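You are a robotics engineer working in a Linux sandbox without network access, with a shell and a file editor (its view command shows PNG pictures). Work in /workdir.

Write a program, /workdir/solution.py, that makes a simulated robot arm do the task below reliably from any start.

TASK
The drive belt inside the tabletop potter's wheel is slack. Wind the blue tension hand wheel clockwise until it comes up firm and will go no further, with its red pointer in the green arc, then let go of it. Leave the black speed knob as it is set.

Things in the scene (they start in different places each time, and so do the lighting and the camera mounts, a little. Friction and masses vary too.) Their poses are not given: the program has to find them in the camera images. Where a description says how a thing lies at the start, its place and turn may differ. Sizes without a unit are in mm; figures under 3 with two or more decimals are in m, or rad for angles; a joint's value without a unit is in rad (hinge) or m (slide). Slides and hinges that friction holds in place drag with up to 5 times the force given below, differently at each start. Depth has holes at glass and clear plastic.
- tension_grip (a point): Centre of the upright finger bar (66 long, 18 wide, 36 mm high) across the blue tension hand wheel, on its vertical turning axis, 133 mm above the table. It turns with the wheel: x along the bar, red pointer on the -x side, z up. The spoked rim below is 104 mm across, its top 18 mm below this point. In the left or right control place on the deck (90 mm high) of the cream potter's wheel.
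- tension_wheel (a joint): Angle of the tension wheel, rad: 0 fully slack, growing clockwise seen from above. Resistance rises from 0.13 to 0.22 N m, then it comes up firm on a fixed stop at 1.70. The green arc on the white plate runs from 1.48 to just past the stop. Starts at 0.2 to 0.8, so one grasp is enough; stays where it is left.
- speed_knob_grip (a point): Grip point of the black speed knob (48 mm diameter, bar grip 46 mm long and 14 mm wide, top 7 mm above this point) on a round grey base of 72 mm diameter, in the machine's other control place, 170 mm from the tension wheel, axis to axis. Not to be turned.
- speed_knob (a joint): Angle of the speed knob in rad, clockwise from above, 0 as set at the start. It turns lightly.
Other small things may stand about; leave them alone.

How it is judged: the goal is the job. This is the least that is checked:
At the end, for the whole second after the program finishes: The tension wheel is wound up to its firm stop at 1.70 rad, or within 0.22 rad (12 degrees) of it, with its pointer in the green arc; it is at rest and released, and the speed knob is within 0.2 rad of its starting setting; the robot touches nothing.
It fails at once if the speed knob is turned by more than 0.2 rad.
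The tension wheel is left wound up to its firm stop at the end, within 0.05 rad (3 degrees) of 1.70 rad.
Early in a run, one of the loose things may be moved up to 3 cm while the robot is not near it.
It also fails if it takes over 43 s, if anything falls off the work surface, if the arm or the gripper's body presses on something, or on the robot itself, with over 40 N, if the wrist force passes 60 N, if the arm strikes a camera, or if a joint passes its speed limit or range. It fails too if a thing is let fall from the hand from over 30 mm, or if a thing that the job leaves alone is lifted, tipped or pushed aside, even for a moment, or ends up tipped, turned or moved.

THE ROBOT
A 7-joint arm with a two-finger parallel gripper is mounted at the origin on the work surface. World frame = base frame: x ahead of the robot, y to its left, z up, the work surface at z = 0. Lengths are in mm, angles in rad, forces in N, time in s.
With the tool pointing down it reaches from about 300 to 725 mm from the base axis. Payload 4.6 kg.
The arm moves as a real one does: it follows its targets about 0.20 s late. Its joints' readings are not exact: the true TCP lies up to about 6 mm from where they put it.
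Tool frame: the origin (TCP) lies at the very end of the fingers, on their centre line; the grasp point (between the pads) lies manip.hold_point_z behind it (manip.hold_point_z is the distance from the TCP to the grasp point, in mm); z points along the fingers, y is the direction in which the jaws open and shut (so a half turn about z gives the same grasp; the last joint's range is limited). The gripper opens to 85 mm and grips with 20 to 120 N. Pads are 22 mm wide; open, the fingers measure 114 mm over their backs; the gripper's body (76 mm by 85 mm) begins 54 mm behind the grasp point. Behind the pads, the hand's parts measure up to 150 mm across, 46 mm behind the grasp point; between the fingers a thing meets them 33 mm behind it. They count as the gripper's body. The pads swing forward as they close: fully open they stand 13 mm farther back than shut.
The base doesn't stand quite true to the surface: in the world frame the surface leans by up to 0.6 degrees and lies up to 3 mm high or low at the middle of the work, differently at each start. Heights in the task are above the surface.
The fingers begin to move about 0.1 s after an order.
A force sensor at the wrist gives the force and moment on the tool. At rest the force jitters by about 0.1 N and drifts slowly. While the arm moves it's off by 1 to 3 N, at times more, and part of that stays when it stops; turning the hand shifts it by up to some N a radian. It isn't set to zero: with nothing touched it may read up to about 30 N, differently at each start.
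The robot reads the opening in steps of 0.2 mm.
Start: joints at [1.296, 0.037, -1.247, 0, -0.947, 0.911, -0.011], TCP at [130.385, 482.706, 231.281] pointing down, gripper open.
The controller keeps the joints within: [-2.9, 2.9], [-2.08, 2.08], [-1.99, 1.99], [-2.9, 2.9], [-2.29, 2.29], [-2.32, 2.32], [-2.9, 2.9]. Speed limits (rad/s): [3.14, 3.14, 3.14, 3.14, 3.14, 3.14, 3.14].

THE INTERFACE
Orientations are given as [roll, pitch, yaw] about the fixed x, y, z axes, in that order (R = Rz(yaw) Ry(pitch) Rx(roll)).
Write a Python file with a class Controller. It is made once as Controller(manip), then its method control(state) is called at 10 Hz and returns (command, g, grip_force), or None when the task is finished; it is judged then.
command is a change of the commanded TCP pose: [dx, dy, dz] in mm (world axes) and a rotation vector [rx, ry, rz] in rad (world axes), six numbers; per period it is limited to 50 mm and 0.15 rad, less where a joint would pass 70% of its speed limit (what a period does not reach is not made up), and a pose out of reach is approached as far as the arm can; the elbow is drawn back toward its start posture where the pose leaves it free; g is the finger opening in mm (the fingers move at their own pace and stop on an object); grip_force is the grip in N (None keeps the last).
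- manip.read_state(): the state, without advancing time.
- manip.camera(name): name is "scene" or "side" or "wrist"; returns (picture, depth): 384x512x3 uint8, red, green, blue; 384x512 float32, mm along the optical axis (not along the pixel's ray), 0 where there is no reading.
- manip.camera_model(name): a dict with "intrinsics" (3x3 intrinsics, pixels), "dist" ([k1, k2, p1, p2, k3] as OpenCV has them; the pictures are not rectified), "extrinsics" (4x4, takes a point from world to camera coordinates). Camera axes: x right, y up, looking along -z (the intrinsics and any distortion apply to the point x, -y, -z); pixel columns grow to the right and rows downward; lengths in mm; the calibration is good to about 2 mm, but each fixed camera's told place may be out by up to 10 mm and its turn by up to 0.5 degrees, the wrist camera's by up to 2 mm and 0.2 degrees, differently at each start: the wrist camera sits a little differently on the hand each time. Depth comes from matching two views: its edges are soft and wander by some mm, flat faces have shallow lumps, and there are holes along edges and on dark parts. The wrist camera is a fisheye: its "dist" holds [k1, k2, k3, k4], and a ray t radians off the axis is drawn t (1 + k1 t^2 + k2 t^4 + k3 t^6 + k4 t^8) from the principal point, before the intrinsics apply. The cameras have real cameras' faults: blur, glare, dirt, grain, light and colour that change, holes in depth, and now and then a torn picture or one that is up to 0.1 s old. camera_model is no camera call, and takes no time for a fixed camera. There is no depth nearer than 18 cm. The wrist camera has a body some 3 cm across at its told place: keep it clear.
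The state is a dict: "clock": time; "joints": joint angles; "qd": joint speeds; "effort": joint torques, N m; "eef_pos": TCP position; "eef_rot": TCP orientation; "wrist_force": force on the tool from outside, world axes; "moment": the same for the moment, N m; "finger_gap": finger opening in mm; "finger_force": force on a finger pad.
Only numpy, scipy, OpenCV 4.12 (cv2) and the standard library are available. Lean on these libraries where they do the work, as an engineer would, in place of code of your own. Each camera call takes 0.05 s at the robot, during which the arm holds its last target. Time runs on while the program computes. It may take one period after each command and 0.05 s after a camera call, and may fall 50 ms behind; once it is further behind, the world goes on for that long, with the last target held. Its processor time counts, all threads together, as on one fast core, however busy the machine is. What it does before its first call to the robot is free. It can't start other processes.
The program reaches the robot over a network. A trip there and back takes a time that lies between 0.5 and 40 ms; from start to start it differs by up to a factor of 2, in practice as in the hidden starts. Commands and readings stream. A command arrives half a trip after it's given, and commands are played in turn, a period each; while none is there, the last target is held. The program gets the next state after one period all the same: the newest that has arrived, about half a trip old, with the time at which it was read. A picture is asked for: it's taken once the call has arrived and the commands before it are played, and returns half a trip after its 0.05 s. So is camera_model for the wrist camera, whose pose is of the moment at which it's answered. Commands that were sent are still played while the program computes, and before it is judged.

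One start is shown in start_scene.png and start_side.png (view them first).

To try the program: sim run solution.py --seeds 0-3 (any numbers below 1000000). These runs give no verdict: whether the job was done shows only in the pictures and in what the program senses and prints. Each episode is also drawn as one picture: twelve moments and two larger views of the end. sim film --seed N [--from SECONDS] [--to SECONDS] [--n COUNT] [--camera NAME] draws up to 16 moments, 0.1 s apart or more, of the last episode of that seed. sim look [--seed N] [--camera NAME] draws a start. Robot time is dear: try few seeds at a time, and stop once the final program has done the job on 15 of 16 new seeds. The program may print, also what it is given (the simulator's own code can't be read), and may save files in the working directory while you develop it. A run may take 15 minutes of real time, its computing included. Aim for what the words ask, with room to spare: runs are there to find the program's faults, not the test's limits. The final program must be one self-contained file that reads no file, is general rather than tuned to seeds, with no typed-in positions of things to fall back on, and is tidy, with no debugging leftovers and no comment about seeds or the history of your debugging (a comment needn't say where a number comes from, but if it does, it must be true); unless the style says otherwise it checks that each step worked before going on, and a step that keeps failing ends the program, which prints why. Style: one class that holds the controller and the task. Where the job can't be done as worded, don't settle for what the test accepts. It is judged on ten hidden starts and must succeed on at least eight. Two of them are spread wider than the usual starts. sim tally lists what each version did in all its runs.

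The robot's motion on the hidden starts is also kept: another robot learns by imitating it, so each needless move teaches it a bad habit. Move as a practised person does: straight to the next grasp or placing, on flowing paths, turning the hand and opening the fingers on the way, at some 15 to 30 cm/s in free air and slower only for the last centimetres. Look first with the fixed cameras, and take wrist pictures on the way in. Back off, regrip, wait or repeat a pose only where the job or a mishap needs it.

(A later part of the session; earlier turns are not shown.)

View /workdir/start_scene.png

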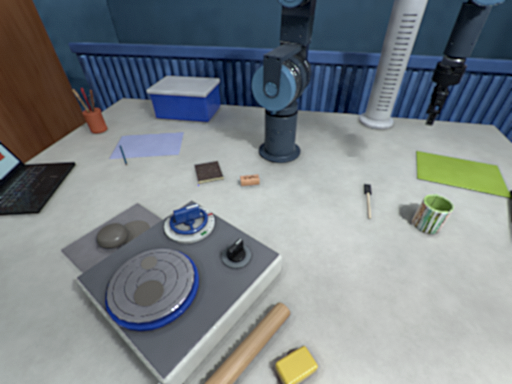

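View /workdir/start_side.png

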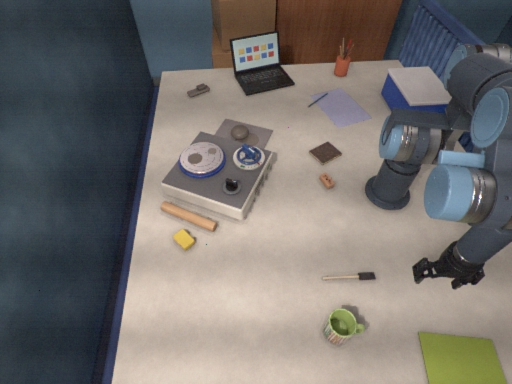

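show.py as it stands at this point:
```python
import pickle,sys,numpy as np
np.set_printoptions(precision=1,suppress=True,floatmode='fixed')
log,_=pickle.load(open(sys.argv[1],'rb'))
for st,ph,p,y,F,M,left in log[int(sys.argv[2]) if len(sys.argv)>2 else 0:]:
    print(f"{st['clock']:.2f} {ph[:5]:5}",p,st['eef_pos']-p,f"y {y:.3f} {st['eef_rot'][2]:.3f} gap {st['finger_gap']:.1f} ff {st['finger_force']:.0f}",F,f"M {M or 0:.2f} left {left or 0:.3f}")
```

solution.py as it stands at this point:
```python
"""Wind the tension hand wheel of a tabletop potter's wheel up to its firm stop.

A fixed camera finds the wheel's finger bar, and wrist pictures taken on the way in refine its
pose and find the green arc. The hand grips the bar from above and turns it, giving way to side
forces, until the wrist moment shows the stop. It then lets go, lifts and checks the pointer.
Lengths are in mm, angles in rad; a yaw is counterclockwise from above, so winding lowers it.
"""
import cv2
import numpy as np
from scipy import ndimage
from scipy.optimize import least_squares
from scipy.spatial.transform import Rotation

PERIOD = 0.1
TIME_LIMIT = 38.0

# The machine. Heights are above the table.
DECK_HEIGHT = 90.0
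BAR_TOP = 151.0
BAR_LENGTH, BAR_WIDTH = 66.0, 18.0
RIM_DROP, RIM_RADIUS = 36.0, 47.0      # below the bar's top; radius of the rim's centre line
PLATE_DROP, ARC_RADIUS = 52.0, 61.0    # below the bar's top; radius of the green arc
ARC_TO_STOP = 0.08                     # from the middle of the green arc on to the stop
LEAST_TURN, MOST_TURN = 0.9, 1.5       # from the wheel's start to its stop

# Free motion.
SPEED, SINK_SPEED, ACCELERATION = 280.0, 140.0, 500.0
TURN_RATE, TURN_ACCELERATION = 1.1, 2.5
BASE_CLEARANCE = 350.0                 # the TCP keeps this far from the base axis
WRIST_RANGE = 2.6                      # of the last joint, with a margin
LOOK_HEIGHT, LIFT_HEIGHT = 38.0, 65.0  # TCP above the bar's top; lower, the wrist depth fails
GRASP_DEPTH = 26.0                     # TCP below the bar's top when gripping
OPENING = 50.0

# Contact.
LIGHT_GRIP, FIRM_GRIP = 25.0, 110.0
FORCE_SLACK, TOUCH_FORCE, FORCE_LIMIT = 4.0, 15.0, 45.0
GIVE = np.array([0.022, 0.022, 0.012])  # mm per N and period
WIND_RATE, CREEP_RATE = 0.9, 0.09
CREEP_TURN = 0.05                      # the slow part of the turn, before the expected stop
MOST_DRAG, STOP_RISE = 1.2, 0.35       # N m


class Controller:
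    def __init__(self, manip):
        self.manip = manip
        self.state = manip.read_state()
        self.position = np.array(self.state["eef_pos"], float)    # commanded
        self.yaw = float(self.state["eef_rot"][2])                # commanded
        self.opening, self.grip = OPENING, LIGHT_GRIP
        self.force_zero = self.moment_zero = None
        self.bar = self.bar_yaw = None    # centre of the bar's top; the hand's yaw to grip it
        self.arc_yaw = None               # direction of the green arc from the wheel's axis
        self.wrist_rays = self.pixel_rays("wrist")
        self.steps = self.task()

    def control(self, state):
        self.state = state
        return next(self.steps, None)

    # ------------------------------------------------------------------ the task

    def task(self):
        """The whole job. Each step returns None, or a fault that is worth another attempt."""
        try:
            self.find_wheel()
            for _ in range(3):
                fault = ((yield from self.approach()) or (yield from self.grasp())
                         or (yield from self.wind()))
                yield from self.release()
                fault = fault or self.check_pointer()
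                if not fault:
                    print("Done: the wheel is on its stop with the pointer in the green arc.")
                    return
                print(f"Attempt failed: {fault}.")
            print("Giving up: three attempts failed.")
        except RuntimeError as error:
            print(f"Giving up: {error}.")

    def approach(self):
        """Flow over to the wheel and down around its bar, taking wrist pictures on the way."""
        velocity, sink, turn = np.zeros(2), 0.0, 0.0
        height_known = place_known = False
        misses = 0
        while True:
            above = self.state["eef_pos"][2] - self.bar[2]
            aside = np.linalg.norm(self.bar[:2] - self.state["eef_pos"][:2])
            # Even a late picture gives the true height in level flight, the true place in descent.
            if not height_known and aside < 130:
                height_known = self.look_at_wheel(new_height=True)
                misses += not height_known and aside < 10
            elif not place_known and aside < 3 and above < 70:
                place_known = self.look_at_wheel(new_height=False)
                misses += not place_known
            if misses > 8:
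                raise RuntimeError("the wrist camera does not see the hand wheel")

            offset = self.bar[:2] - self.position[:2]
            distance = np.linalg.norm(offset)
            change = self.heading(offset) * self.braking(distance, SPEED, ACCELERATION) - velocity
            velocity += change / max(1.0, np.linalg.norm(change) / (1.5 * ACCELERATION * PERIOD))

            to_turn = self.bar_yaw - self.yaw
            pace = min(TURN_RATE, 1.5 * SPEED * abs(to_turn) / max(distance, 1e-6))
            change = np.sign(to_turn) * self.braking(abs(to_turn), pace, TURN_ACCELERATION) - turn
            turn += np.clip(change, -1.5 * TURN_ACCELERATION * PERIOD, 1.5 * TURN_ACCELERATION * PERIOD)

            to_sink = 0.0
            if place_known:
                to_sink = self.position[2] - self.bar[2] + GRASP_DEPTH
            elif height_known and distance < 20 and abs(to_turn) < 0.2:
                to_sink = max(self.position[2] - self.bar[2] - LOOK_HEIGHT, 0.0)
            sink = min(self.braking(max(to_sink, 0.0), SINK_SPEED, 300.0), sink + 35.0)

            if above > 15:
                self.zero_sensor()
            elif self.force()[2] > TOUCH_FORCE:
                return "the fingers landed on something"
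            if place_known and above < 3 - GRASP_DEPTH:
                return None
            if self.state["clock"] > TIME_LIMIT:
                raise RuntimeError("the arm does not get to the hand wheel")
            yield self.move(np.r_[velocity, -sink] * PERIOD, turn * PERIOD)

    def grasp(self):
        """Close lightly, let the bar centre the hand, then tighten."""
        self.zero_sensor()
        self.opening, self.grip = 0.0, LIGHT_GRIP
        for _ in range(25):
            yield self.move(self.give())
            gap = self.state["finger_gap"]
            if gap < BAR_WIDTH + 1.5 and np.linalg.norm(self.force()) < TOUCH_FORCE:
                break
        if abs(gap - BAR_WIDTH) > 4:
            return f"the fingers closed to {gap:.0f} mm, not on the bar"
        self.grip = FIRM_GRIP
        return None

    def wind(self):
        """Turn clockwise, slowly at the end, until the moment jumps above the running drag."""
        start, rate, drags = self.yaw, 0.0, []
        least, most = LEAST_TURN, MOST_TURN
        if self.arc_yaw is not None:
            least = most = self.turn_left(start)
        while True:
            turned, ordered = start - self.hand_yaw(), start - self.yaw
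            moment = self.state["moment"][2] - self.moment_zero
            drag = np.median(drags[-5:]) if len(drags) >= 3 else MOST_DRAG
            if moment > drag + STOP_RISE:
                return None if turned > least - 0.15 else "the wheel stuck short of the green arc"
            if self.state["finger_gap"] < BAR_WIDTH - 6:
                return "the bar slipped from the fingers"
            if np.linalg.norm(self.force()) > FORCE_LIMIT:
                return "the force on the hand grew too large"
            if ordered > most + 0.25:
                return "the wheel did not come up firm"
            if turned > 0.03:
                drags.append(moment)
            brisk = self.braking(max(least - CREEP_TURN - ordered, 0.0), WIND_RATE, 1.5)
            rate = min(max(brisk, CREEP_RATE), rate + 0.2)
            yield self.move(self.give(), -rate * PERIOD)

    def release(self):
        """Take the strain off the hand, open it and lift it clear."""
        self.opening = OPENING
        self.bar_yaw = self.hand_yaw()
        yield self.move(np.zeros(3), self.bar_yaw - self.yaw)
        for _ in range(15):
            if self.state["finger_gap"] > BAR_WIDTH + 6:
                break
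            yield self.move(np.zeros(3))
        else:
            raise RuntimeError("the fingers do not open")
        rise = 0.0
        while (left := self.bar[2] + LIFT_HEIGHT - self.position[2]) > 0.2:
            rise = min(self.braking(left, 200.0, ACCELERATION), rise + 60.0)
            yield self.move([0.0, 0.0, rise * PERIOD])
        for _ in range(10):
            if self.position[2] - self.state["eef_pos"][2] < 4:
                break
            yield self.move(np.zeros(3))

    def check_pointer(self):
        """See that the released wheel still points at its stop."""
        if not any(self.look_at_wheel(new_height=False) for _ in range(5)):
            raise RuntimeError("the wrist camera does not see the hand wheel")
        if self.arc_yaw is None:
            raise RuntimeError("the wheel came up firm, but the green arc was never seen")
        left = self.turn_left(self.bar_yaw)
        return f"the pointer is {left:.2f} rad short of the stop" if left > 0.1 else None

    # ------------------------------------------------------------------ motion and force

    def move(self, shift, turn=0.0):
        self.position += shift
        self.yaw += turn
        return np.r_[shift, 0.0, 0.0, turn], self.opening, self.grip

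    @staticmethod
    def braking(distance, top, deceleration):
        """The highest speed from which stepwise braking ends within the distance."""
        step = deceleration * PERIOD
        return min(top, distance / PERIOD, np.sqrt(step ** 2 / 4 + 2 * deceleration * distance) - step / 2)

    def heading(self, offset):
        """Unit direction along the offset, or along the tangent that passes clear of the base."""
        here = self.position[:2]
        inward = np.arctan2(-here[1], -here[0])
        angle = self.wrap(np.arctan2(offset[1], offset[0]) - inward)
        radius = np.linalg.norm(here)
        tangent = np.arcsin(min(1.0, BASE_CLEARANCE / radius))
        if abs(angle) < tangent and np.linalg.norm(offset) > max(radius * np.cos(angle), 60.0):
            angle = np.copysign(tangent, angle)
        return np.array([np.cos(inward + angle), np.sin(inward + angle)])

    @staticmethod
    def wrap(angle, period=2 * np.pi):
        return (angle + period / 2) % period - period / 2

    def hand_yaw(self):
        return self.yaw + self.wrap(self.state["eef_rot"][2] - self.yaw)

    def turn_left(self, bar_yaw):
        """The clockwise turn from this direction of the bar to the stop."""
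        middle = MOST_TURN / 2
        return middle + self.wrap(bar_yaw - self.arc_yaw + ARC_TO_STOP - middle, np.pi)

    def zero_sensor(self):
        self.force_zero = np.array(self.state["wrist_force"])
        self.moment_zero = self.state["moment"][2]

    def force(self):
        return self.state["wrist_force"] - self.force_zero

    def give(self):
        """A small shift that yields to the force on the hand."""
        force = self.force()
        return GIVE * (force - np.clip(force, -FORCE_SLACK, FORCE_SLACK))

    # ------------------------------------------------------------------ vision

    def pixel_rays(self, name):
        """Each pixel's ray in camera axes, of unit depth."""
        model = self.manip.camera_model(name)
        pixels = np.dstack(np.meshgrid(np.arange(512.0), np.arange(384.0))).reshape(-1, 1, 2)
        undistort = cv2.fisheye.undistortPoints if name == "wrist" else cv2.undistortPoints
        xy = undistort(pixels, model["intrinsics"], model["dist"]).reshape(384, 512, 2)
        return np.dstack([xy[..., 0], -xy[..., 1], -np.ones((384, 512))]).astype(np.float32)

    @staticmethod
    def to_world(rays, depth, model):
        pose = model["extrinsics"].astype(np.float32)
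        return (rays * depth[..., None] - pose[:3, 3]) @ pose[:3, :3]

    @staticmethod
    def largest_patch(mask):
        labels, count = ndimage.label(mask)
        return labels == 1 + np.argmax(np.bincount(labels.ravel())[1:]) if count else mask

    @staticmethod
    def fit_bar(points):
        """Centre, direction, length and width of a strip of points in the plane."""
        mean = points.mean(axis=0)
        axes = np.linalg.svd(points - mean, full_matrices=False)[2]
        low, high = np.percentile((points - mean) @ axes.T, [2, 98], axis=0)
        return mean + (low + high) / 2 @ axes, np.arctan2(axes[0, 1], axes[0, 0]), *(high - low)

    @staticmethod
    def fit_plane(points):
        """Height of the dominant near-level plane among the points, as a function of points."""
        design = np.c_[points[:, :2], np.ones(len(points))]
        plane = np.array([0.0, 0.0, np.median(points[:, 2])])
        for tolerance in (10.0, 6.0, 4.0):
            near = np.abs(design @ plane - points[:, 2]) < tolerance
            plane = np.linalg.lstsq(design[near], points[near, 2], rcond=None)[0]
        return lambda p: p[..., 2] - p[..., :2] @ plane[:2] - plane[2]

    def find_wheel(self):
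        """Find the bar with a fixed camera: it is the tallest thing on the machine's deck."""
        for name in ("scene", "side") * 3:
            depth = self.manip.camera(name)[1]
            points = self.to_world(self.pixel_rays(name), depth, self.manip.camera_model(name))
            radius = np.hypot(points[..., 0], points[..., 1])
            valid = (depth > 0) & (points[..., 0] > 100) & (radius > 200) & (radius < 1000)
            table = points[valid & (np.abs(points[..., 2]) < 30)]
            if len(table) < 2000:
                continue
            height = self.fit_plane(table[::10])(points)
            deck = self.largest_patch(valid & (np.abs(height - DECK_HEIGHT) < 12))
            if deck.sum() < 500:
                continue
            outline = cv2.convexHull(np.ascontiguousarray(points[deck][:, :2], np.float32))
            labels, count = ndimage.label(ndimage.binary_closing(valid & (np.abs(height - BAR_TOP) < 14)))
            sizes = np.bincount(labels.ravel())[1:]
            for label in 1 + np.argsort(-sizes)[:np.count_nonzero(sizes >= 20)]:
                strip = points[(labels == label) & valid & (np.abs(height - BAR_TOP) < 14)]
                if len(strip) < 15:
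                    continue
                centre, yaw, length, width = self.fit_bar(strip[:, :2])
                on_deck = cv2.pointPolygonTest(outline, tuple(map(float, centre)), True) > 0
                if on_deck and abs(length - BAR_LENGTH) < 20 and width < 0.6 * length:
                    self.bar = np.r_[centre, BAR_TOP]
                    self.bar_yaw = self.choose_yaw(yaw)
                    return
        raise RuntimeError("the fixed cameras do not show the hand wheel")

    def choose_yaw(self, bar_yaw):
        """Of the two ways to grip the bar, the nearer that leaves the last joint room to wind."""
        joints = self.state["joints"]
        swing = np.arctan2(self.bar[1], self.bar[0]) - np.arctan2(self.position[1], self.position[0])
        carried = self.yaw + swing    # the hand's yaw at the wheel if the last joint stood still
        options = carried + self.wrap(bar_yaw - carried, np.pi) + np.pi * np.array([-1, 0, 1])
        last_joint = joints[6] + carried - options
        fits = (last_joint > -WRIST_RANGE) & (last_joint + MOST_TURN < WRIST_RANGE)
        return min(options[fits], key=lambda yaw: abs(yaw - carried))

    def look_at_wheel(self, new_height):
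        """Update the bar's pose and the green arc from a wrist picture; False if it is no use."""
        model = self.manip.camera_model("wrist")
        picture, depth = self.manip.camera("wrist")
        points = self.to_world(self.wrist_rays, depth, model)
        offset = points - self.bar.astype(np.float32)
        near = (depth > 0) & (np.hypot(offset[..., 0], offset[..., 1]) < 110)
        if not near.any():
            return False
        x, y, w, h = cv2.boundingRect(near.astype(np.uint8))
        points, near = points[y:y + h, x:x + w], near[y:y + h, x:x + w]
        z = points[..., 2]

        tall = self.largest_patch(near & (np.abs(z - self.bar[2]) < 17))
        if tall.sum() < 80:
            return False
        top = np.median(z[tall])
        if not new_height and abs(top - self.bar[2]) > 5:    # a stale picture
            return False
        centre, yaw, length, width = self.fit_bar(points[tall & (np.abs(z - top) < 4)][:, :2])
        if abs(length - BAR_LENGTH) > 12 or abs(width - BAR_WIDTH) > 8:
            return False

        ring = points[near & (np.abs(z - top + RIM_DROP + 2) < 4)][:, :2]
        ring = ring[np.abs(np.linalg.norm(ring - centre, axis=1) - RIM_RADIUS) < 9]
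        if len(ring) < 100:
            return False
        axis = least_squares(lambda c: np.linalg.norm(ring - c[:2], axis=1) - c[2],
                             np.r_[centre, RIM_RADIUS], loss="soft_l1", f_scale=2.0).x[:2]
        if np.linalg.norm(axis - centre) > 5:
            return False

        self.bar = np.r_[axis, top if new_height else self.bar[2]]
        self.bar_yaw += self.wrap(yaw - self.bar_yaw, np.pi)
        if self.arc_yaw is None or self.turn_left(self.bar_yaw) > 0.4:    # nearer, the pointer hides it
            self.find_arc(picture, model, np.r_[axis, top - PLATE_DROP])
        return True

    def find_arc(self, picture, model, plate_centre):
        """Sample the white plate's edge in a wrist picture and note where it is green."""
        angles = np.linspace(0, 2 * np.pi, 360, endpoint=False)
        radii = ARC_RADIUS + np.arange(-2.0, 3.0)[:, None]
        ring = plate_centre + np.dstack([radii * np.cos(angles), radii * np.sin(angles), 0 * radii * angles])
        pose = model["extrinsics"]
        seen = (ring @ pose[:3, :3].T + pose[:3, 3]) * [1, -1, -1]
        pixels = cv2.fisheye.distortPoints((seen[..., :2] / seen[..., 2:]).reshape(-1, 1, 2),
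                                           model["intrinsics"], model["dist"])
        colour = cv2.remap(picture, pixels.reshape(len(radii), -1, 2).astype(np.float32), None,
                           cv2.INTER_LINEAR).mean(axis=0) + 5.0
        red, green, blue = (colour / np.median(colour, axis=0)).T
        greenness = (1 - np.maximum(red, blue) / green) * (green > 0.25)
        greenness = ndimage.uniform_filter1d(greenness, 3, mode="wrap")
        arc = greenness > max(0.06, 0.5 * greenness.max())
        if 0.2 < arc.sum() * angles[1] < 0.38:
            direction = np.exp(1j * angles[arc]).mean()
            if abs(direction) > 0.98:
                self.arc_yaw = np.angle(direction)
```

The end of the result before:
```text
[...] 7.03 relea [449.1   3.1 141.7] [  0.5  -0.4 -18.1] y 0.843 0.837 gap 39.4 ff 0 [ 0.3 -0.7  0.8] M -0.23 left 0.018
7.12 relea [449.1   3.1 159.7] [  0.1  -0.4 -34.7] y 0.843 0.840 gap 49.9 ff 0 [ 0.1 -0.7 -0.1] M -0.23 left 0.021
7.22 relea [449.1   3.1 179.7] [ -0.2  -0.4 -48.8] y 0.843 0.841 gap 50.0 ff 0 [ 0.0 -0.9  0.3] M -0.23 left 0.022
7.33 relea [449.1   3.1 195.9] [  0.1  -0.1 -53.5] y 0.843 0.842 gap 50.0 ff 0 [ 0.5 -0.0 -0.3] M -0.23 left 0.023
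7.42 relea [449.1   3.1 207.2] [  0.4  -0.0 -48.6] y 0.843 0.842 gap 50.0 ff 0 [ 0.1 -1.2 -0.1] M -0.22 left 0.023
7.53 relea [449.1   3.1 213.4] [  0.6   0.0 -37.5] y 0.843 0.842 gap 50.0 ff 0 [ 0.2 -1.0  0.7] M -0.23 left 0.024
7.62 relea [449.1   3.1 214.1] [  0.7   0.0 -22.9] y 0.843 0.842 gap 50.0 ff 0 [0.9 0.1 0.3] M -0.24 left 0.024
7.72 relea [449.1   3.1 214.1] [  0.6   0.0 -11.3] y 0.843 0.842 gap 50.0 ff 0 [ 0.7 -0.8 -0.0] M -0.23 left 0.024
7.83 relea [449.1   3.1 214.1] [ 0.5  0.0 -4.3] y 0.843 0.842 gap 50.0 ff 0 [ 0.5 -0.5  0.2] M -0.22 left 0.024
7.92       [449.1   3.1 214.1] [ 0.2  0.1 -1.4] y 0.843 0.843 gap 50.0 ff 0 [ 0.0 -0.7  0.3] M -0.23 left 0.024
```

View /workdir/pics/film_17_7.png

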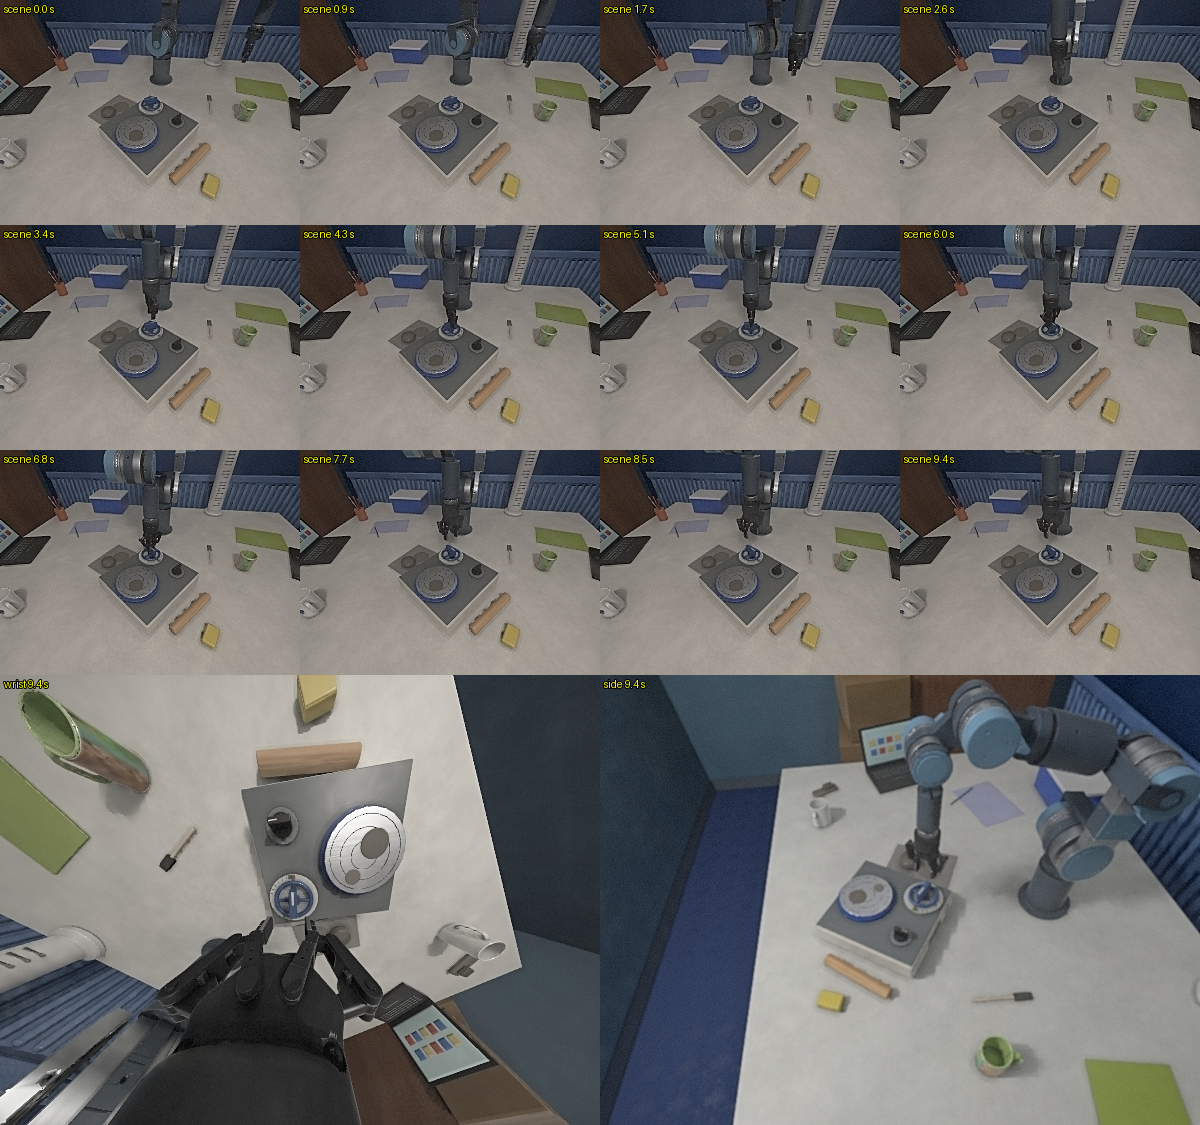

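```bash
cd /workdir; python3 - <<'E'
s=open('solution.py').read()
s=s.replace('''            drag = np.median(drags[-5:]) if len(drags) >= 3 else MOST_DRAG
''','''            drag = MOST_DRAG
            if len(drags) >= 3:
                then, drag = np.median(drags[-5:], axis=0)
                drag += DRAG_SLOPE * (turned - then)
''')
s=s.replace("drags.append(moment)","drags.append((turned, moment))")
s=s.replace('''MOST_DRAG, STOP_RISE = 1.2, 0.35       # N m
''','''MOST_DRAG, STOP_RISE = 1.2, 0.35       # N m
DRAG_SLOPE = 1.5                       # N m per rad: covers the rising drag and the sensor's shift
''')
s=s.replace('''                    print("Done: the wheel is on its stop with the pointer in the green arc.")
''','''                    print("Done: the wheel came up firm, and its pointer is in the green arc, "
                          f"{ARC_TO_STOP - self.turn_left(self.bar_yaw):.2f} rad past the middle.")
''')
s=s.replace("np.full","np.full")
s=s.replace('''        ring = plate_centre + np.dstack([radii * np.cos(angles), radii * np.sin(angles), 0 * radii * angles])
''','''        ring = plate_centre + radii[..., None] * np.c_[np.cos(angles), np.sin(angles), np.zeros(360)]
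''')
s=s.replace("\"\"\"Height of the dominant near-level plane among the points, as a function of points.\"\"\"","\"\"\"A function that gives heights above the dominant near-level plane among the points.\"\"\"")
open('solution.py','w').write(s)
E
sh mkdev.sh
# A: 5 mm misplacement + arc never seen
cat dev.py > injA.py; cat >> injA.py <<'E'
_B2=Controller
class Controller(_B2):
    def look_at_wheel(s,new_height):
        ok=super().look_at_wheel(new_height)
        if ok and not new_height: s.bar[:2]+=[4,-4]
        return ok
    def find_arc(s,*a): pass
E
# B: wheel 30 mm from the first estimate + a false stop mid-turn
cat dev.py > injB.py; cat >> injB.py <<'E'
_B2=Controller
class Controller(_B2):
    n=0
    def find_wheel(s):
        super().find_wheel(); s.bar[:2]+=[25,22]
    def control(s,st):
        if s.log and s.log[-1][1]=='wind':
            s.n+=1
            if s.n==11: st=dict(st,moment=st['moment']+[0,0,2])
        return super().control(st)
E
sim run injA.py --seeds 9; sim run injB.py --seeds 10
```

```text
seed 9: ran (16.55 s)
  peaks (forces smoothed over 0.04 s; joint_speed as a share of its limit): {'wrist_N': 55.01, 'joint_speed': 0.28}
  printed:
    look 2.49 True [495.6  44.9 231.4] [561.3 -31.3 147.1] 0.164 None
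    look 3.3 True [560.9 -30.2 211.9] [568.  -39.7 147.1] 0.16 None
    look 15.12 True [568.  -42.9 208.2] [565.1 -42.1 147.1] -1.305 None
    Giving up: the wheel came up firm, but the green arc was never seen.
    wind: maxF 21.2 drag 0.23 end M 0.57 maxM 1.68 left None q7 [-0.24  1.21]
seed 9 drawn, picture: /workdir/pics/film_18_9.png
1 run
seed 10: ran (14.15 s)
  peaks (forces smoothed over 0.04 s; joint_speed as a share of its limit): {'wrist_N': 25.77, 'joint_speed': 0.28}
  printed:
    look 2.49 True [468.9  24.3 231.4] [504.7 -87.9 146.6] -0.6 1.094
    look 3.4 True [505.  -86.6 211.3] [508.5 -94.6 146.6] -0.619 1.058
    Attempt failed: the wheel stuck short of the green arc.
    look 7.61 True [508.  -94.7 210.2] [508.3 -95.8 146.2] -1.369 0.308
    look 7.82 True [507.8 -94.6 211.6] [508.4 -95.7 146.2] -1.375 0.302
    look 12.72 True [508.  -95.6 209.9] [508.2 -96.2 146.2] -1.691 -0.015
    Done: the wheel came up firm, and its pointer is in the green arc, 0.09 rad past the middle.
    wind: maxF 15.5 drag 0.23 end M 0.62 maxM 2.14 left -0.053 q7 [0.42 1.53]
seed 10 drawn, picture: /workdir/pics/film_19_10.png
1 run
```

```bash
cd /workdir; python3 show.py data/run_565_-42.pkl 38 | head -30; python3 show.py data/run_508_-96.pkl 72 | tail -50 | head -44
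```

```text
7.61 appro [508.3 -95.8 208.1] [-0.3  1.1  2.1] y -1.287 -1.292 gap 50.0 ff 0 [0.0 0.0 0.0] M 0.00 left 0.385
7.82 appro [508.4 -95.7 201.1] [-0.6  1.1 10.6] y -1.342 -1.292 gap 50.0 ff 0 [0.0 0.0 0.0] M 0.00 left 0.385
8.03 appro [508.4 -95.7 190.6] [-0.6  1.0 19.2] y -1.372 -1.317 gap 50.0 ff 0 [0.0 0.0 0.0] M 0.00 left 0.360
8.12 appro [508.4 -95.7 176.6] [-0.2  0.7 30.4] y -1.375 -1.341 gap 50.0 ff 0 [0.0 0.0 0.0] M 0.00 left 0.336
8.22 appro [508.4 -95.7 162.6] [-0.0  0.5 38.3] y -1.375 -1.374 gap 50.0 ff 0 [0.0 0.0 0.0] M 0.00 left 0.303
8.32 appro [508.4 -95.7 148.6] [ 0.1  0.4 42.5] y -1.375 -1.397 gap 50.0 ff 0 [0.0 0.0 0.0] M 0.00 left 0.280
8.43 appro [508.4 -95.7 136.9] [ 0.2  0.3 41.7] y -1.375 -1.409 gap 50.0 ff 0 [0.0 0.0 0.0] M 0.00 left 0.268
8.53 appro [508.4 -95.7 128.3] [ 0.2  0.3 36.9] y -1.375 -1.414 gap 50.0 ff 0 [0.0 0.0 0.0] M 0.00 left 0.263
8.62 appro [508.4 -95.7 122.7] [ 0.2  0.2 29.4] y -1.375 -1.416 gap 50.0 ff 0 [-0.3  0.7  1.0] M 0.01 left 0.261
8.72 appro [508.4 -95.7 120.2] [ 0.1  0.2 20.5] y -1.375 -1.416 gap 50.0 ff 0 [-0.3  0.5 -0.1] M 0.01 left 0.260
8.82 appro [508.4 -95.7 120.2] [ 0.1  0.2 11.6] y -1.375 -1.417 gap 50.0 ff 0 [-0.1  0.8 -0.7] M 0.01 left 0.260
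8.93 appro [508.4 -95.7 120.2] [0.1 0.2 5.6] y -1.375 -1.417 gap 50.0 ff 0 [-0.3  1.1 -0.3] M 0.01 left 0.260
9.03 grasp [508.4 -95.7 120.2] [0.1 0.2 2.4] y -1.375 -1.417 gap 50.0 ff 0 [0.0 0.0 0.0] M 0.00 left 0.260
9.12 grasp [508.4 -95.7 120.2] [0.1 0.2 1.2] y -1.375 -1.417 gap 50.0 ff 0 [ 0.1 -0.1 -0.1] M 0.01 left 0.260
9.22 grasp [508.4 -95.7 120.2] [0.2 0.2 0.7] y -1.375 -1.417 gap 41.7 ff 0 [ 0.0 -0.2 -0.2] M 0.01 left 0.260
9.32 grasp [508.4 -95.7 120.2] [0.2 0.2 0.5] y -1.375 -1.417 gap 26.7 ff 0 [-0.1 -0.4 -0.4] M 0.01 left 0.260
9.43 grasp [508.4 -95.7 120.4] [-0.6  0.2  0.2] y -1.375 -1.417 gap 18.1 ff 24 [-7.4 -0.4 20.2] M 0.11 left 0.260
9.53 grasp [508.3 -95.7 120.6] [-0.6  0.2 -0.0] y -1.375 -1.417 gap 18.1 ff 24 [-7.6 -0.2 20.1] M 0.11 left 0.260
9.62 grasp [508.2 -95.7 120.8] [-0.4  0.2 -0.2] y -1.375 -1.417 gap 18.1 ff 24 [-7.9 -0.3 20.3] M 0.11 left 0.260
9.72 grasp [508.1 -95.7 120.9] [-0.4  0.2 -0.3] y -1.375 -1.417 gap 18.1 ff 24 [-7.5 -0.2 16.2] M 0.11 left 0.260
9.82 wind  [508.0 -95.7 121.0] [-0.3  0.2 -0.4] y -1.395 -1.417 gap 18.1 ff 24 [-7.4 -0.3 12.0] M 0.11 left 0.260
9.93 wind  [507.9 -95.7 121.1] [-0.2  0.2 -0.2] y -1.435 -1.417 gap 16.5 ff 109 [-9.9  0.7 11.9] M -0.00 left 0.260
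10.03 wind  [507.8 -95.7 121.2] [-0.0  0.2 -0.3] y -1.495 -1.423 gap 16.5 ff 109 [-9.7  0.5 10.1] M 0.22 left 0.254
10.12 wind  [507.7 -95.7 121.3] [ 0.0  0.2 -0.3] y -1.551 -1.443 gap 16.5 ff 109 [-7.4  0.2  8.2] M 0.24 left 0.234
10.22 wind  [507.7 -95.7 121.3] [-0.0  0.2 -0.3] y -1.592 -1.480 gap 16.5 ff 108 [-4.2 -1.0  5.1] M 0.25 left 0.197
10.32 wind  [507.7 -95.7 121.3] [-0.0  0.2 -0.3] y -1.617 -1.528 gap 16.5 ff 108 [-1.1 -0.6  1.9] M 0.27 left 0.149
10.43 wind  [507.7 -95.7 121.3] [-0.0  0.2 -0.3] y -1.627 -1.577 gap 16.5 ff 108 [-0.1 -1.1  1.2] M 0.30 left 0.100
10.53 wind  [507.7 -95.7 121.3] [-0.0  0.2 -0.3] y -1.636 -1.617 gap 16.5 ff 108 [-0.1 -1.1  0.9] M 0.31 left 0.060
10.62 wind  [507.7 -95.7 121.3] [-0.0  0.2 -0.2] y -1.645 -1.644 gap 16.5 ff 107 [ 0.1 -0.9 -0.5] M 0.33 left 0.033
10.72 wind  [507.7 -95.7 121.3] [-0.0  0.2 -0.3] y -1.654 -1.662 gap 16.5 ff 107 [ 0.3 -0.8 -2.8] M 0.34 left 0.015
10.82 wind  [507.7 -95.7 121.3] [-0.0  0.2 -0.2] y -1.663 -1.674 gap 16.5 ff 107 [ 0.6 -1.4 -5.4] M 0.35 left 0.003
10.93 wind  [507.7 -95.7 121.2] [-0.0  0.2 -0.2] y -1.672 -1.685 gap 16.5 ff 107 [ 1.0 -0.8 -8.0] M 0.35 left -0.008
11.03 wind  [507.7 -95.7 121.1] [-0.0  0.2 -0.1] y -1.681 -1.694 gap 16.5 ff 106 [  1.2  -0.8 -10.7] M 0.36 left -0.017
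11.12 wind  [507.7 -95.7 121.0] [-0.0  0.2  0.0] y -1.690 -1.703 gap 16.5 ff 106 [  2.0  -1.3 -11.9] M 0.36 left -0.026
11.22 wind  [507.7 -95.7 120.9] [-0.0  0.2  0.2] y -1.699 -1.712 gap 16.5 ff 106 [  1.8  -1.2 -13.4] M 0.37 left -0.036
11.32 wind  [507.7 -95.7 120.8] [-0.0  0.2  0.3] y -1.708 -1.722 gap 16.5 ff 106 [  1.9  -1.4 -13.9] M 0.38 left -0.045
11.43 wind  [507.7 -95.7 120.7] [-0.0  0.2  0.4] y -1.717 -1.730 gap 16.5 ff 108 [  1.5  -1.6 -13.6] M 0.62 left -0.053
11.53 relea [507.7 -95.7 120.7] [-0.0  0.2  0.4] y -1.738 -1.738 gap 16.5 ff 111 [  0.9  -2.4 -12.4] M 1.09 left -0.061
11.62 relea [507.7 -95.7 120.7] [-0.0  0.2  0.4] y -1.738 -1.747 gap 16.5 ff 115 [  0.4  -2.8 -10.6] M 1.53 left -0.070
11.72 relea [507.7 -95.7 126.7] [ 0.1  0.1 -5.6] y -1.738 -1.765 gap 24.8 ff 0 [-0.1 -0.3  0.2] M 0.17 left -0.088
11.82 relea [507.7 -95.7 138.7] [  0.1   0.2 -17.5] y -1.738 -1.773 gap 39.6 ff 0 [-0.2  0.0 -0.2] M 0.18 left -0.096
11.93 relea [507.7 -95.7 156.7] [  0.8   0.0 -33.9] y -1.738 -1.778 gap 49.9 ff 0 [ 0.1 -0.4 -0.8] M 0.19 left -0.101
12.03 relea [507.7 -95.7 176.7] [  0.5   0.1 -48.0] y -1.738 -1.780 gap 50.0 ff 0 [ 0.3 -0.5 -0.8] M 0.18 left -0.103
12.12 relea [507.7 -95.7 192.9] [  0.4   0.1 -53.0] y -1.738 -1.780 gap 50.0 ff 0 [ 0.1 -0.5 -0.8] M 0.20 left -0.103
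Traceback (most recent call last):
  File "/workdir/show.py", line 3, in <module>
    log,_=pickle.load(open(sys.argv[1],'rb'))
                      ~~~~^^^^^^^^^^^^^^^^^^
FileNotFoundError: [Errno 2] No such file or directory: 'data/run_565_-42.pkl'
```

```bash
cd /workdir; python3 show.py $(ls data/run_56*) 36 | head -30
```

```text
3.92 appro [572.0 -43.7 124.5] [-0.9  1.4 30.6] y 0.160 0.159 gap 50.0 ff 0 [-0.5 -0.4  0.1] M -0.01 left 0.000
4.02 appro [572.0 -43.7 121.3] [-0.3  0.6 22.2] y 0.160 0.159 gap 50.0 ff 0 [-0.2  0.7 -0.5] M -0.02 left 0.000
4.12 appro [572.0 -43.7 121.1] [-0.1  0.4 13.0] y 0.160 0.159 gap 50.0 ff 0 [-0.6  0.4 -0.3] M -0.01 left 0.000
4.22 appro [572.0 -43.7 121.1] [0.0 0.3 6.5] y 0.160 0.159 gap 50.0 ff 0 [-0.1  0.3  0.2] M -0.00 left 0.000
4.32 grasp [572.0 -43.7 121.1] [0.0 0.3 2.8] y 0.160 0.160 gap 50.0 ff 0 [0.0 0.0 0.0] M 0.00 left 0.000
4.42 grasp [572.0 -43.7 121.1] [0.1 0.2 1.3] y 0.160 0.160 gap 50.0 ff 0 [0.0 0.6 0.2] M 0.01 left 0.000
4.52 grasp [572.0 -43.7 121.1] [0.2 0.2 0.8] y 0.160 0.160 gap 41.7 ff 0 [-0.1  0.1 -0.0] M 0.01 left 0.000
4.62 grasp [571.9 -42.9 121.4] [ 0.2 -0.2  0.3] y 0.160 0.160 gap 26.9 ff 20 [-8.2 38.3 27.1] M -0.17 left 0.000
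4.72 grasp [571.6 -42.4 121.8] [-0.1  4.0  0.2] y 0.160 0.163 gap 17.8 ff 25 [-14.8  28.9  34.2] M -0.20 left 0.000
4.82 grasp [571.4 -41.7 122.1] [ 0.0  3.3 -0.0] y 0.160 0.163 gap 17.8 ff 25 [-13.2  32.2  29.8] M -0.21 left 0.000
4.92 grasp [571.3 -41.2 122.3] [ 0.1  2.7 -0.2] y 0.160 0.163 gap 17.8 ff 24 [-10.6  30.0  21.6] M -0.18 left 0.000
5.02 grasp [571.2 -40.7 122.4] [ 0.2  2.3 -0.2] y 0.160 0.162 gap 17.8 ff 24 [-8.4 26.5 13.8] M -0.18 left 0.000
5.12 grasp [571.1 -40.2 122.5] [ 0.3  1.9 -0.3] y 0.160 0.162 gap 17.8 ff 24 [-6.4 23.4  9.6] M -0.19 left 0.000
5.22 grasp [571.1 -39.9 122.5] [ 0.2  1.6 -0.3] y 0.160 0.162 gap 17.8 ff 24 [-4.4 20.1  6.7] M -0.19 left 0.000
5.32 grasp [571.1 -39.6 122.5] [ 0.2  1.3 -0.3] y 0.160 0.161 gap 17.8 ff 24 [-3.3 17.4  4.6] M -0.18 left 0.000
5.42 grasp [571.1 -39.3 122.5] [ 0.3  1.1 -0.3] y 0.160 0.161 gap 17.8 ff 24 [-2.6 15.2  3.4] M -0.18 left 0.000
5.52 wind  [571.1 -39.1 122.5] [ 0.2  0.9 -0.2] y 0.140 0.161 gap 17.8 ff 24 [-2.4 13.2  2.8] M -0.17 left 0.000
5.62 wind  [571.1 -39.0 122.5] [ 0.3  0.8 -0.0] y 0.100 0.161 gap 16.1 ff 111 [-2.3 11.8  5.0] M -0.02 left 0.000
5.72 wind  [571.1 -38.8 122.5] [ 0.3  0.7 -0.0] y 0.040 0.155 gap 16.1 ff 111 [-2.5  9.8  4.9] M 0.11 left 0.000
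5.82 wind  [571.1 -38.8 122.6] [ 0.3  0.5 -0.0] y -0.040 0.135 gap 16.1 ff 111 [-3.0  8.0  4.8] M 0.13 left 0.000
5.92 wind  [571.1 -38.7 122.6] [ 0.3  0.3 -0.0] y -0.130 0.097 gap 16.1 ff 110 [-3.5  5.8  4.5] M 0.15 left 0.000
6.02 wind  [571.1 -38.7 122.6] [ 0.3 -0.0 -0.1] y -0.220 0.041 gap 16.1 ff 110 [-2.6  2.9  4.1] M 0.17 left 0.000
6.12 wind  [571.1 -38.7 122.6] [ 0.3 -0.4 -0.0] y -0.310 -0.032 gap 16.1 ff 110 [-3.3 -1.7  3.6] M 0.21 left 0.000
6.22 wind  [571.1 -38.7 122.6] [ 0.3 -0.8 -0.0] y -0.400 -0.114 gap 16.1 ff 110 [-3.4 -5.2  3.6] M 0.24 left 0.000
6.32 wind  [571.1 -38.8 122.6] [ 0.2 -1.1 -0.0] y -0.487 -0.202 gap 16.1 ff 111 [-4.3 -8.9  4.9] M 0.26 left 0.000
6.42 wind  [571.1 -39.0 122.6] [ 0.2 -1.4 -0.1] y -0.558 -0.291 gap 16.1 ff 111 [ -6.1 -12.3   6.2] M 0.28 left 0.000
6.52 wind  [571.0 -39.2 122.6] [ 0.1 -1.7 -0.1] y -0.614 -0.379 gap 16.1 ff 111 [ -6.2 -13.7   7.3] M 0.29 left 0.000
6.62 wind  [570.9 -39.5 122.7] [ 0.0 -1.8 -0.1] y -0.655 -0.462 gap 16.1 ff 111 [ -8.7 -15.4   7.6] M 0.30 left 0.000
6.72 wind  [570.8 -39.8 122.7] [-0.0 -1.9 -0.2] y -0.681 -0.534 gap 16.1 ff 111 [-10.4 -16.6   8.1] M 0.31 left 0.000
6.82 wind  [570.6 -40.0 122.8] [-0.1 -1.9 -0.2] y -0.690 -0.592 gap 16.1 ff 111 [-10.7 -16.1   7.5] M 0.31 left 0.000
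```

```bash
cd /workdir; python3 - <<'E'
s=open('solution.py').read()
a=s.index("    def grasp(self):"); b=s.index("    def wind(self):")
s=s[:a]+'''    def grasp(self):
        """Close lightly, letting the bar centre the hand, then tighten."""
        for _ in range(35):
            centred = np.linalg.norm(self.force()) < TOUCH_FORCE
            gap = self.state["finger_gap"]
            if gap < BAR_WIDTH - 6:
                break
            if centred and gap < BAR_WIDTH + 2 and self.state["finger_force"] > LIGHT_GRIP / 2:
                self.opening, self.grip = 0.0, FIRM_GRIP
                return None
            if centred:
                self.opening = max(self.opening - CLOSING_STEP, 0.0)
            yield self.move(self.give())
        return f"the fingers did not settle on the bar (gap {gap:.0f} mm)"

'''+s[b:]
s=s.replace('''            if place_known and above < 3 - GRASP_DEPTH:
                return None
''','''            if place_known and above < -5:
                self.opening = NEAR_OPENING
            if place_known and above < 4 - GRASP_DEPTH:
                return None
''')
s=s.replace("OPENING = 50.0\n","OPENING, NEAR_OPENING, CLOSING_STEP = 50.0, 32.0, 3.5\n")
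s=s.replace("LIGHT_GRIP, FIRM_GRIP = 25.0, 110.0","LIGHT_GRIP, FIRM_GRIP = 20.0, 110.0")
s=s.replace("np.array([0.022, 0.022, 0.012])  #","np.array([0.03, 0.03, 0.012])   #")
s=s.replace('''        self.opening = OPENING
        self.bar_yaw = self.hand_yaw()
        yield self.move(np.zeros(3), self.bar_yaw - self.yaw)
        for _ in range(15):
            if self.state["finger_gap"] > BAR_WIDTH + 6:
                break
            yield self.move(np.zeros(3))
        else:
            raise RuntimeError("the fingers do not open")
''','''        self.opening = OPENING
        self.bar_yaw = self.hand_yaw()
        for _ in range(15):
            yield self.move(np.zeros(3), self.bar_yaw - self.yaw)
            if self.state["finger_gap"] > BAR_WIDTH + 6:
                break
        else:
            raise RuntimeError("the fingers do not open")
        self.grip = LIGHT_GRIP
''')
s=s.replace('''        self.position += shift
''','''        """One period's command, kept within the step limit so that the commanded pose stays known."""
        turn = np.clip(turn, -MOST_STEP_TURN, MOST_STEP_TURN)
        self.position += shift
''')
s=s.replace("TURN_RATE, TURN_ACCELERATION = 1.1, 2.5\n","TURN_RATE, TURN_ACCELERATION = 1.1, 2.5\nMOST_STEP_TURN = 0.14\n")
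open('solution.py','w').write(s)
E
sh mkdev.sh
cat dev.py > injA.py; cat >> injA.py <<'E'
_B2=Controller
class Controller(_B2):
    n=0
    def look_at_wheel(s,new_height):
        ok=super().look_at_wheel(new_height)
        if ok and not new_height and not s.n: s.bar[:2]+=[4,-4]
        return ok
    def control(s,st):
        if s.log and s.log[-1][1]=='wind':
            s.n+=1
            if s.n==12: st=dict(st,moment=st['moment']+[0,0,2])
        return super().control(st)
E
sim run injA.py --seeds 9;  python3 show.py $(ls -t data/run*|head -1) 36 | grep -v 'ff 0.*gap 50' | awk 'NR<36 || /grasp/'
```

```text
seed 9: ran (14.97 s)
  peaks (forces smoothed over 0.04 s; joint_speed as a share of its limit): {'wrist_N': 41.3, 'joint_speed': 0.28}
  printed:
    look 2.49 True [495.6  44.9 231.4] [561.3 -31.3 147.1] 0.164 1.44
    look 3.3 True [560.9 -30.2 211.9] [568.  -39.7 147.1] 0.16 1.418
    Attempt failed: the wheel stuck short of the green arc.
    look 8.22 True [571.1 -39.6 210.9] [567.1 -41.5 146.7] -0.686 0.598
    look 8.63 True [568.4 -40.2 208.1] [566.9 -41.3 146.7] -0.675 0.609
    look 13.54 True [566.8 -41.1 210.5] [564.9 -42.  146.7] -1.311 -0.027
    Done: the wheel came up firm, and its pointer is in the green arc, 0.11 rad past the middle.
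    wind: maxF 21.9 drag 0.18 end M 0.17 maxM 2.3 left -0.014 q7 [-0.24  1.22]
seed 9 drawn, picture: /workdir/pics/film_20_9.png
1 run
3.92 appro [572.0 -43.7 124.5] [-0.9  1.4 30.6] y 0.160 0.159 gap 50.0 ff 0 [-0.5 -0.5  0.1] M -0.01 left 1.418
4.02 appro [572.0 -43.7 121.3] [-0.3  0.6 22.2] y 0.160 0.159 gap 50.0 ff 0 [-0.2  0.7 -0.5] M -0.02 left 1.417
4.12 appro [572.0 -43.7 121.1] [-0.1  0.4 13.0] y 0.160 0.159 gap 50.0 ff 0 [-0.6  0.4 -0.3] M -0.01 left 1.418
4.22 appro [572.0 -43.7 121.1] [0.0 0.3 6.5] y 0.160 0.159 gap 50.0 ff 0 [-0.1  0.3  0.2] M -0.00 left 1.418
4.32 grasp [572.0 -43.7 121.1] [0.0 0.3 2.8] y 0.160 0.160 gap 41.7 ff 0 [-0.3  0.2 -0.2] M -0.02 left 1.418
4.42 grasp [572.0 -43.7 121.1] [0.1 0.2 1.3] y 0.160 0.160 gap 32.1 ff 0 [-0.3  0.8  0.1] M -0.01 left 1.418
4.52 grasp [572.0 -43.5 121.2] [0.2 0.2 0.8] y 0.160 0.160 gap 28.7 ff 4 [-1.8  7.5  6.4] M -0.07 left 1.418
4.62 grasp [571.8 -43.3 121.3] [0.2 1.5 0.7] y 0.160 0.161 gap 25.3 ff 7 [-7.8 13.6 11.5] M -0.03 left 1.419
4.72 grasp [571.6 -42.5 121.6] [0.3 2.0 0.4] y 0.160 0.162 gap 22.2 ff 16 [-13.0  30.3  29.3] M -0.10 left 1.420
4.82 grasp [571.3 -41.9 121.8] [0.5 1.6 0.2] y 0.160 0.162 gap 21.8 ff 13 [-11.5  24.6  23.2] M -0.09 left 1.420
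4.92 grasp [571.2 -41.4 121.9] [0.6 1.3 0.1] y 0.160 0.162 gap 21.7 ff 11 [-9.0 20.5 16.3] M -0.08 left 1.420
5.02 grasp [571.1 -41.0 122.0] [0.7 0.9 0.0] y 0.160 0.162 gap 21.7 ff 9 [-6.9 17.5 12.8] M -0.07 left 1.420
5.12 grasp [571.1 -40.6 122.1] [ 0.7  0.6 -0.0] y 0.160 0.161 gap 21.7 ff 8 [-5.1 14.7  9.5] M -0.08 left 1.419
5.22 grasp [571.1 -40.4 122.1] [ 0.6  0.4 -0.0] y 0.160 0.161 gap 21.7 ff 6 [-3.4 12.0  7.1] M -0.08 left 1.419
5.32 grasp [571.1 -40.2 122.2] [ 0.6  0.3 -0.0] y 0.160 0.161 gap 21.7 ff 5 [-2.5  9.8  5.4] M -0.07 left 1.419
5.42 grasp [571.1 -39.8 122.2] [0.4 1.4 0.1] y 0.160 0.161 gap 18.3 ff 8 [-4.2 17.3  7.4] M -0.12 left 1.419
5.52 grasp [571.0 -39.5 122.3] [0.4 1.2 0.1] y 0.160 0.161 gap 17.8 ff 19 [-4.9 16.2  8.6] M -0.16 left 1.419
5.62 grasp [571.0 -39.1 122.3] [0.5 0.9 0.0] y 0.160 0.161 gap 17.8 ff 19 [-4.8 14.9  8.3] M -0.16 left 1.419
5.72 grasp [571.0 -38.9 122.3] [ 0.4  0.6 -0.0] y 0.160 0.161 gap 17.8 ff 19 [-4.3 13.1  6.6] M -0.15 left 1.419
5.82 wind  [571.0 -38.6 122.4] [ 0.4  0.5 -0.0] y 0.140 0.161 gap 17.8 ff 19 [-3.4 11.0  5.5] M -0.15 left 1.419
5.92 wind  [571.0 -38.5 122.4] [0.4 0.4 0.2] y 0.100 0.160 gap 16.5 ff 91 [-3.8  9.4  8.1] M -0.05 left 1.419
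6.02 wind  [571.0 -38.4 122.5] [0.4 0.2 0.1] y 0.040 0.155 gap 16.1 ff 108 [-4.2  8.1  9.1] M 0.10 left 1.413
6.12 wind  [571.0 -38.3 122.5] [0.5 0.1 0.1] y -0.040 0.134 gap 16.1 ff 108 [-4.2  5.5  8.5] M 0.13 left 1.392
6.22 wind  [571.0 -38.3 122.6] [ 0.5 -0.1  0.0] y -0.130 0.097 gap 16.1 ff 108 [-3.6  3.8  7.9] M 0.14 left 1.355
6.32 wind  [571.0 -38.3 122.6] [ 0.5 -0.4  0.0] y -0.220 0.041 gap 16.1 ff 108 [-3.4  0.5  8.0] M 0.17 left 1.299
6.42 wind  [571.0 -38.3 122.7] [ 0.5 -0.8 -0.0] y -0.310 -0.032 gap 16.1 ff 108 [-3.8 -3.8  6.9] M 0.19 left 1.226
6.52 wind  [571.0 -38.4 122.7] [ 0.5 -1.1 -0.0] y -0.400 -0.115 gap 16.1 ff 108 [-2.3 -7.6  6.3] M 0.22 left 1.143
6.62 wind  [571.0 -38.6 122.7] [ 0.4 -1.4 -0.1] y -0.490 -0.202 gap 16.1 ff 108 [ -3.8 -11.3   6.3] M 0.24 left 1.056
6.72 wind  [571.0 -39.0 122.8] [ 0.3 -1.5 -0.1] y -0.580 -0.291 gap 16.1 ff 108 [ -5.2 -14.4   7.8] M 0.26 left 0.967
6.82 wind  [570.9 -39.3 122.8] [ 0.3 -1.7 -0.2] y -0.670 -0.381 gap 16.1 ff 108 [ -6.6 -15.5   9.4] M 0.28 left 0.877
6.92 wind  [570.7 -39.7 122.9] [ 0.2 -1.7 -0.3] y -0.760 -0.471 gap 16.1 ff 109 [ -8.9 -17.0  10.5] M 0.28 left 0.787
7.02 relea [570.7 -39.7 122.9] [-0.0 -2.2 -0.3] y -0.620 -0.561 gap 16.1 ff 109 [-11.2 -17.4  10.9] M 2.30 left 0.697
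7.12 relea [570.7 -39.7 122.9] [-0.3 -2.6 -0.2] y -0.561 -0.650 gap 16.1 ff 108 [-12.2 -18.1   9.0] M 0.30 left 0.608
7.22 relea [570.7 -39.7 128.9] [-0.3 -2.1 -6.4] y -0.561 -0.671 gap 24.4 ff 0 [-0.3  0.0 -0.2] M -0.01 left 0.587
7.32 relea [570.7 -39.7 140.9] [ -0.2  -1.0 -18.4] y -0.561 -0.629 gap 39.4 ff 0 [-1.0  0.1 -0.1] M -0.00 left 0.629
9.64 grasp [566.9 -41.3 120.7] [0.1 0.2 3.0] y -0.675 -0.675 gap 41.7 ff 0 [ 0.2 -0.2 -0.7] M 0.01 left 0.609
9.74 grasp [566.9 -41.3 120.7] [0.2 0.2 1.4] y -0.675 -0.675 gap 32.1 ff 0 [ 0.8 -0.2 -0.3] M 0.01 left 0.609
9.84 grasp [566.9 -41.3 120.7] [0.2 0.2 0.8] y -0.675 -0.675 gap 28.5 ff 0 [ 0.4 -0.5 -0.4] M -0.00 left 0.609
9.94 grasp [566.9 -41.3 120.7] [0.2 0.2 0.5] y -0.675 -0.676 gap 25.1 ff 0 [ 0.5 -0.4 -0.5] M 0.00 left 0.609
10.04 grasp [566.9 -41.3 120.7] [0.2 0.2 0.4] y -0.675 -0.675 gap 21.5 ff 0 [ 0.5 -0.3 -0.4] M 0.01 left 0.609
10.14 grasp [566.9 -41.3 120.7] [0.8 0.7 0.4] y -0.675 -0.675 gap 18.3 ff 5 [0.6 5.9 1.8] M 0.02 left 0.609
```

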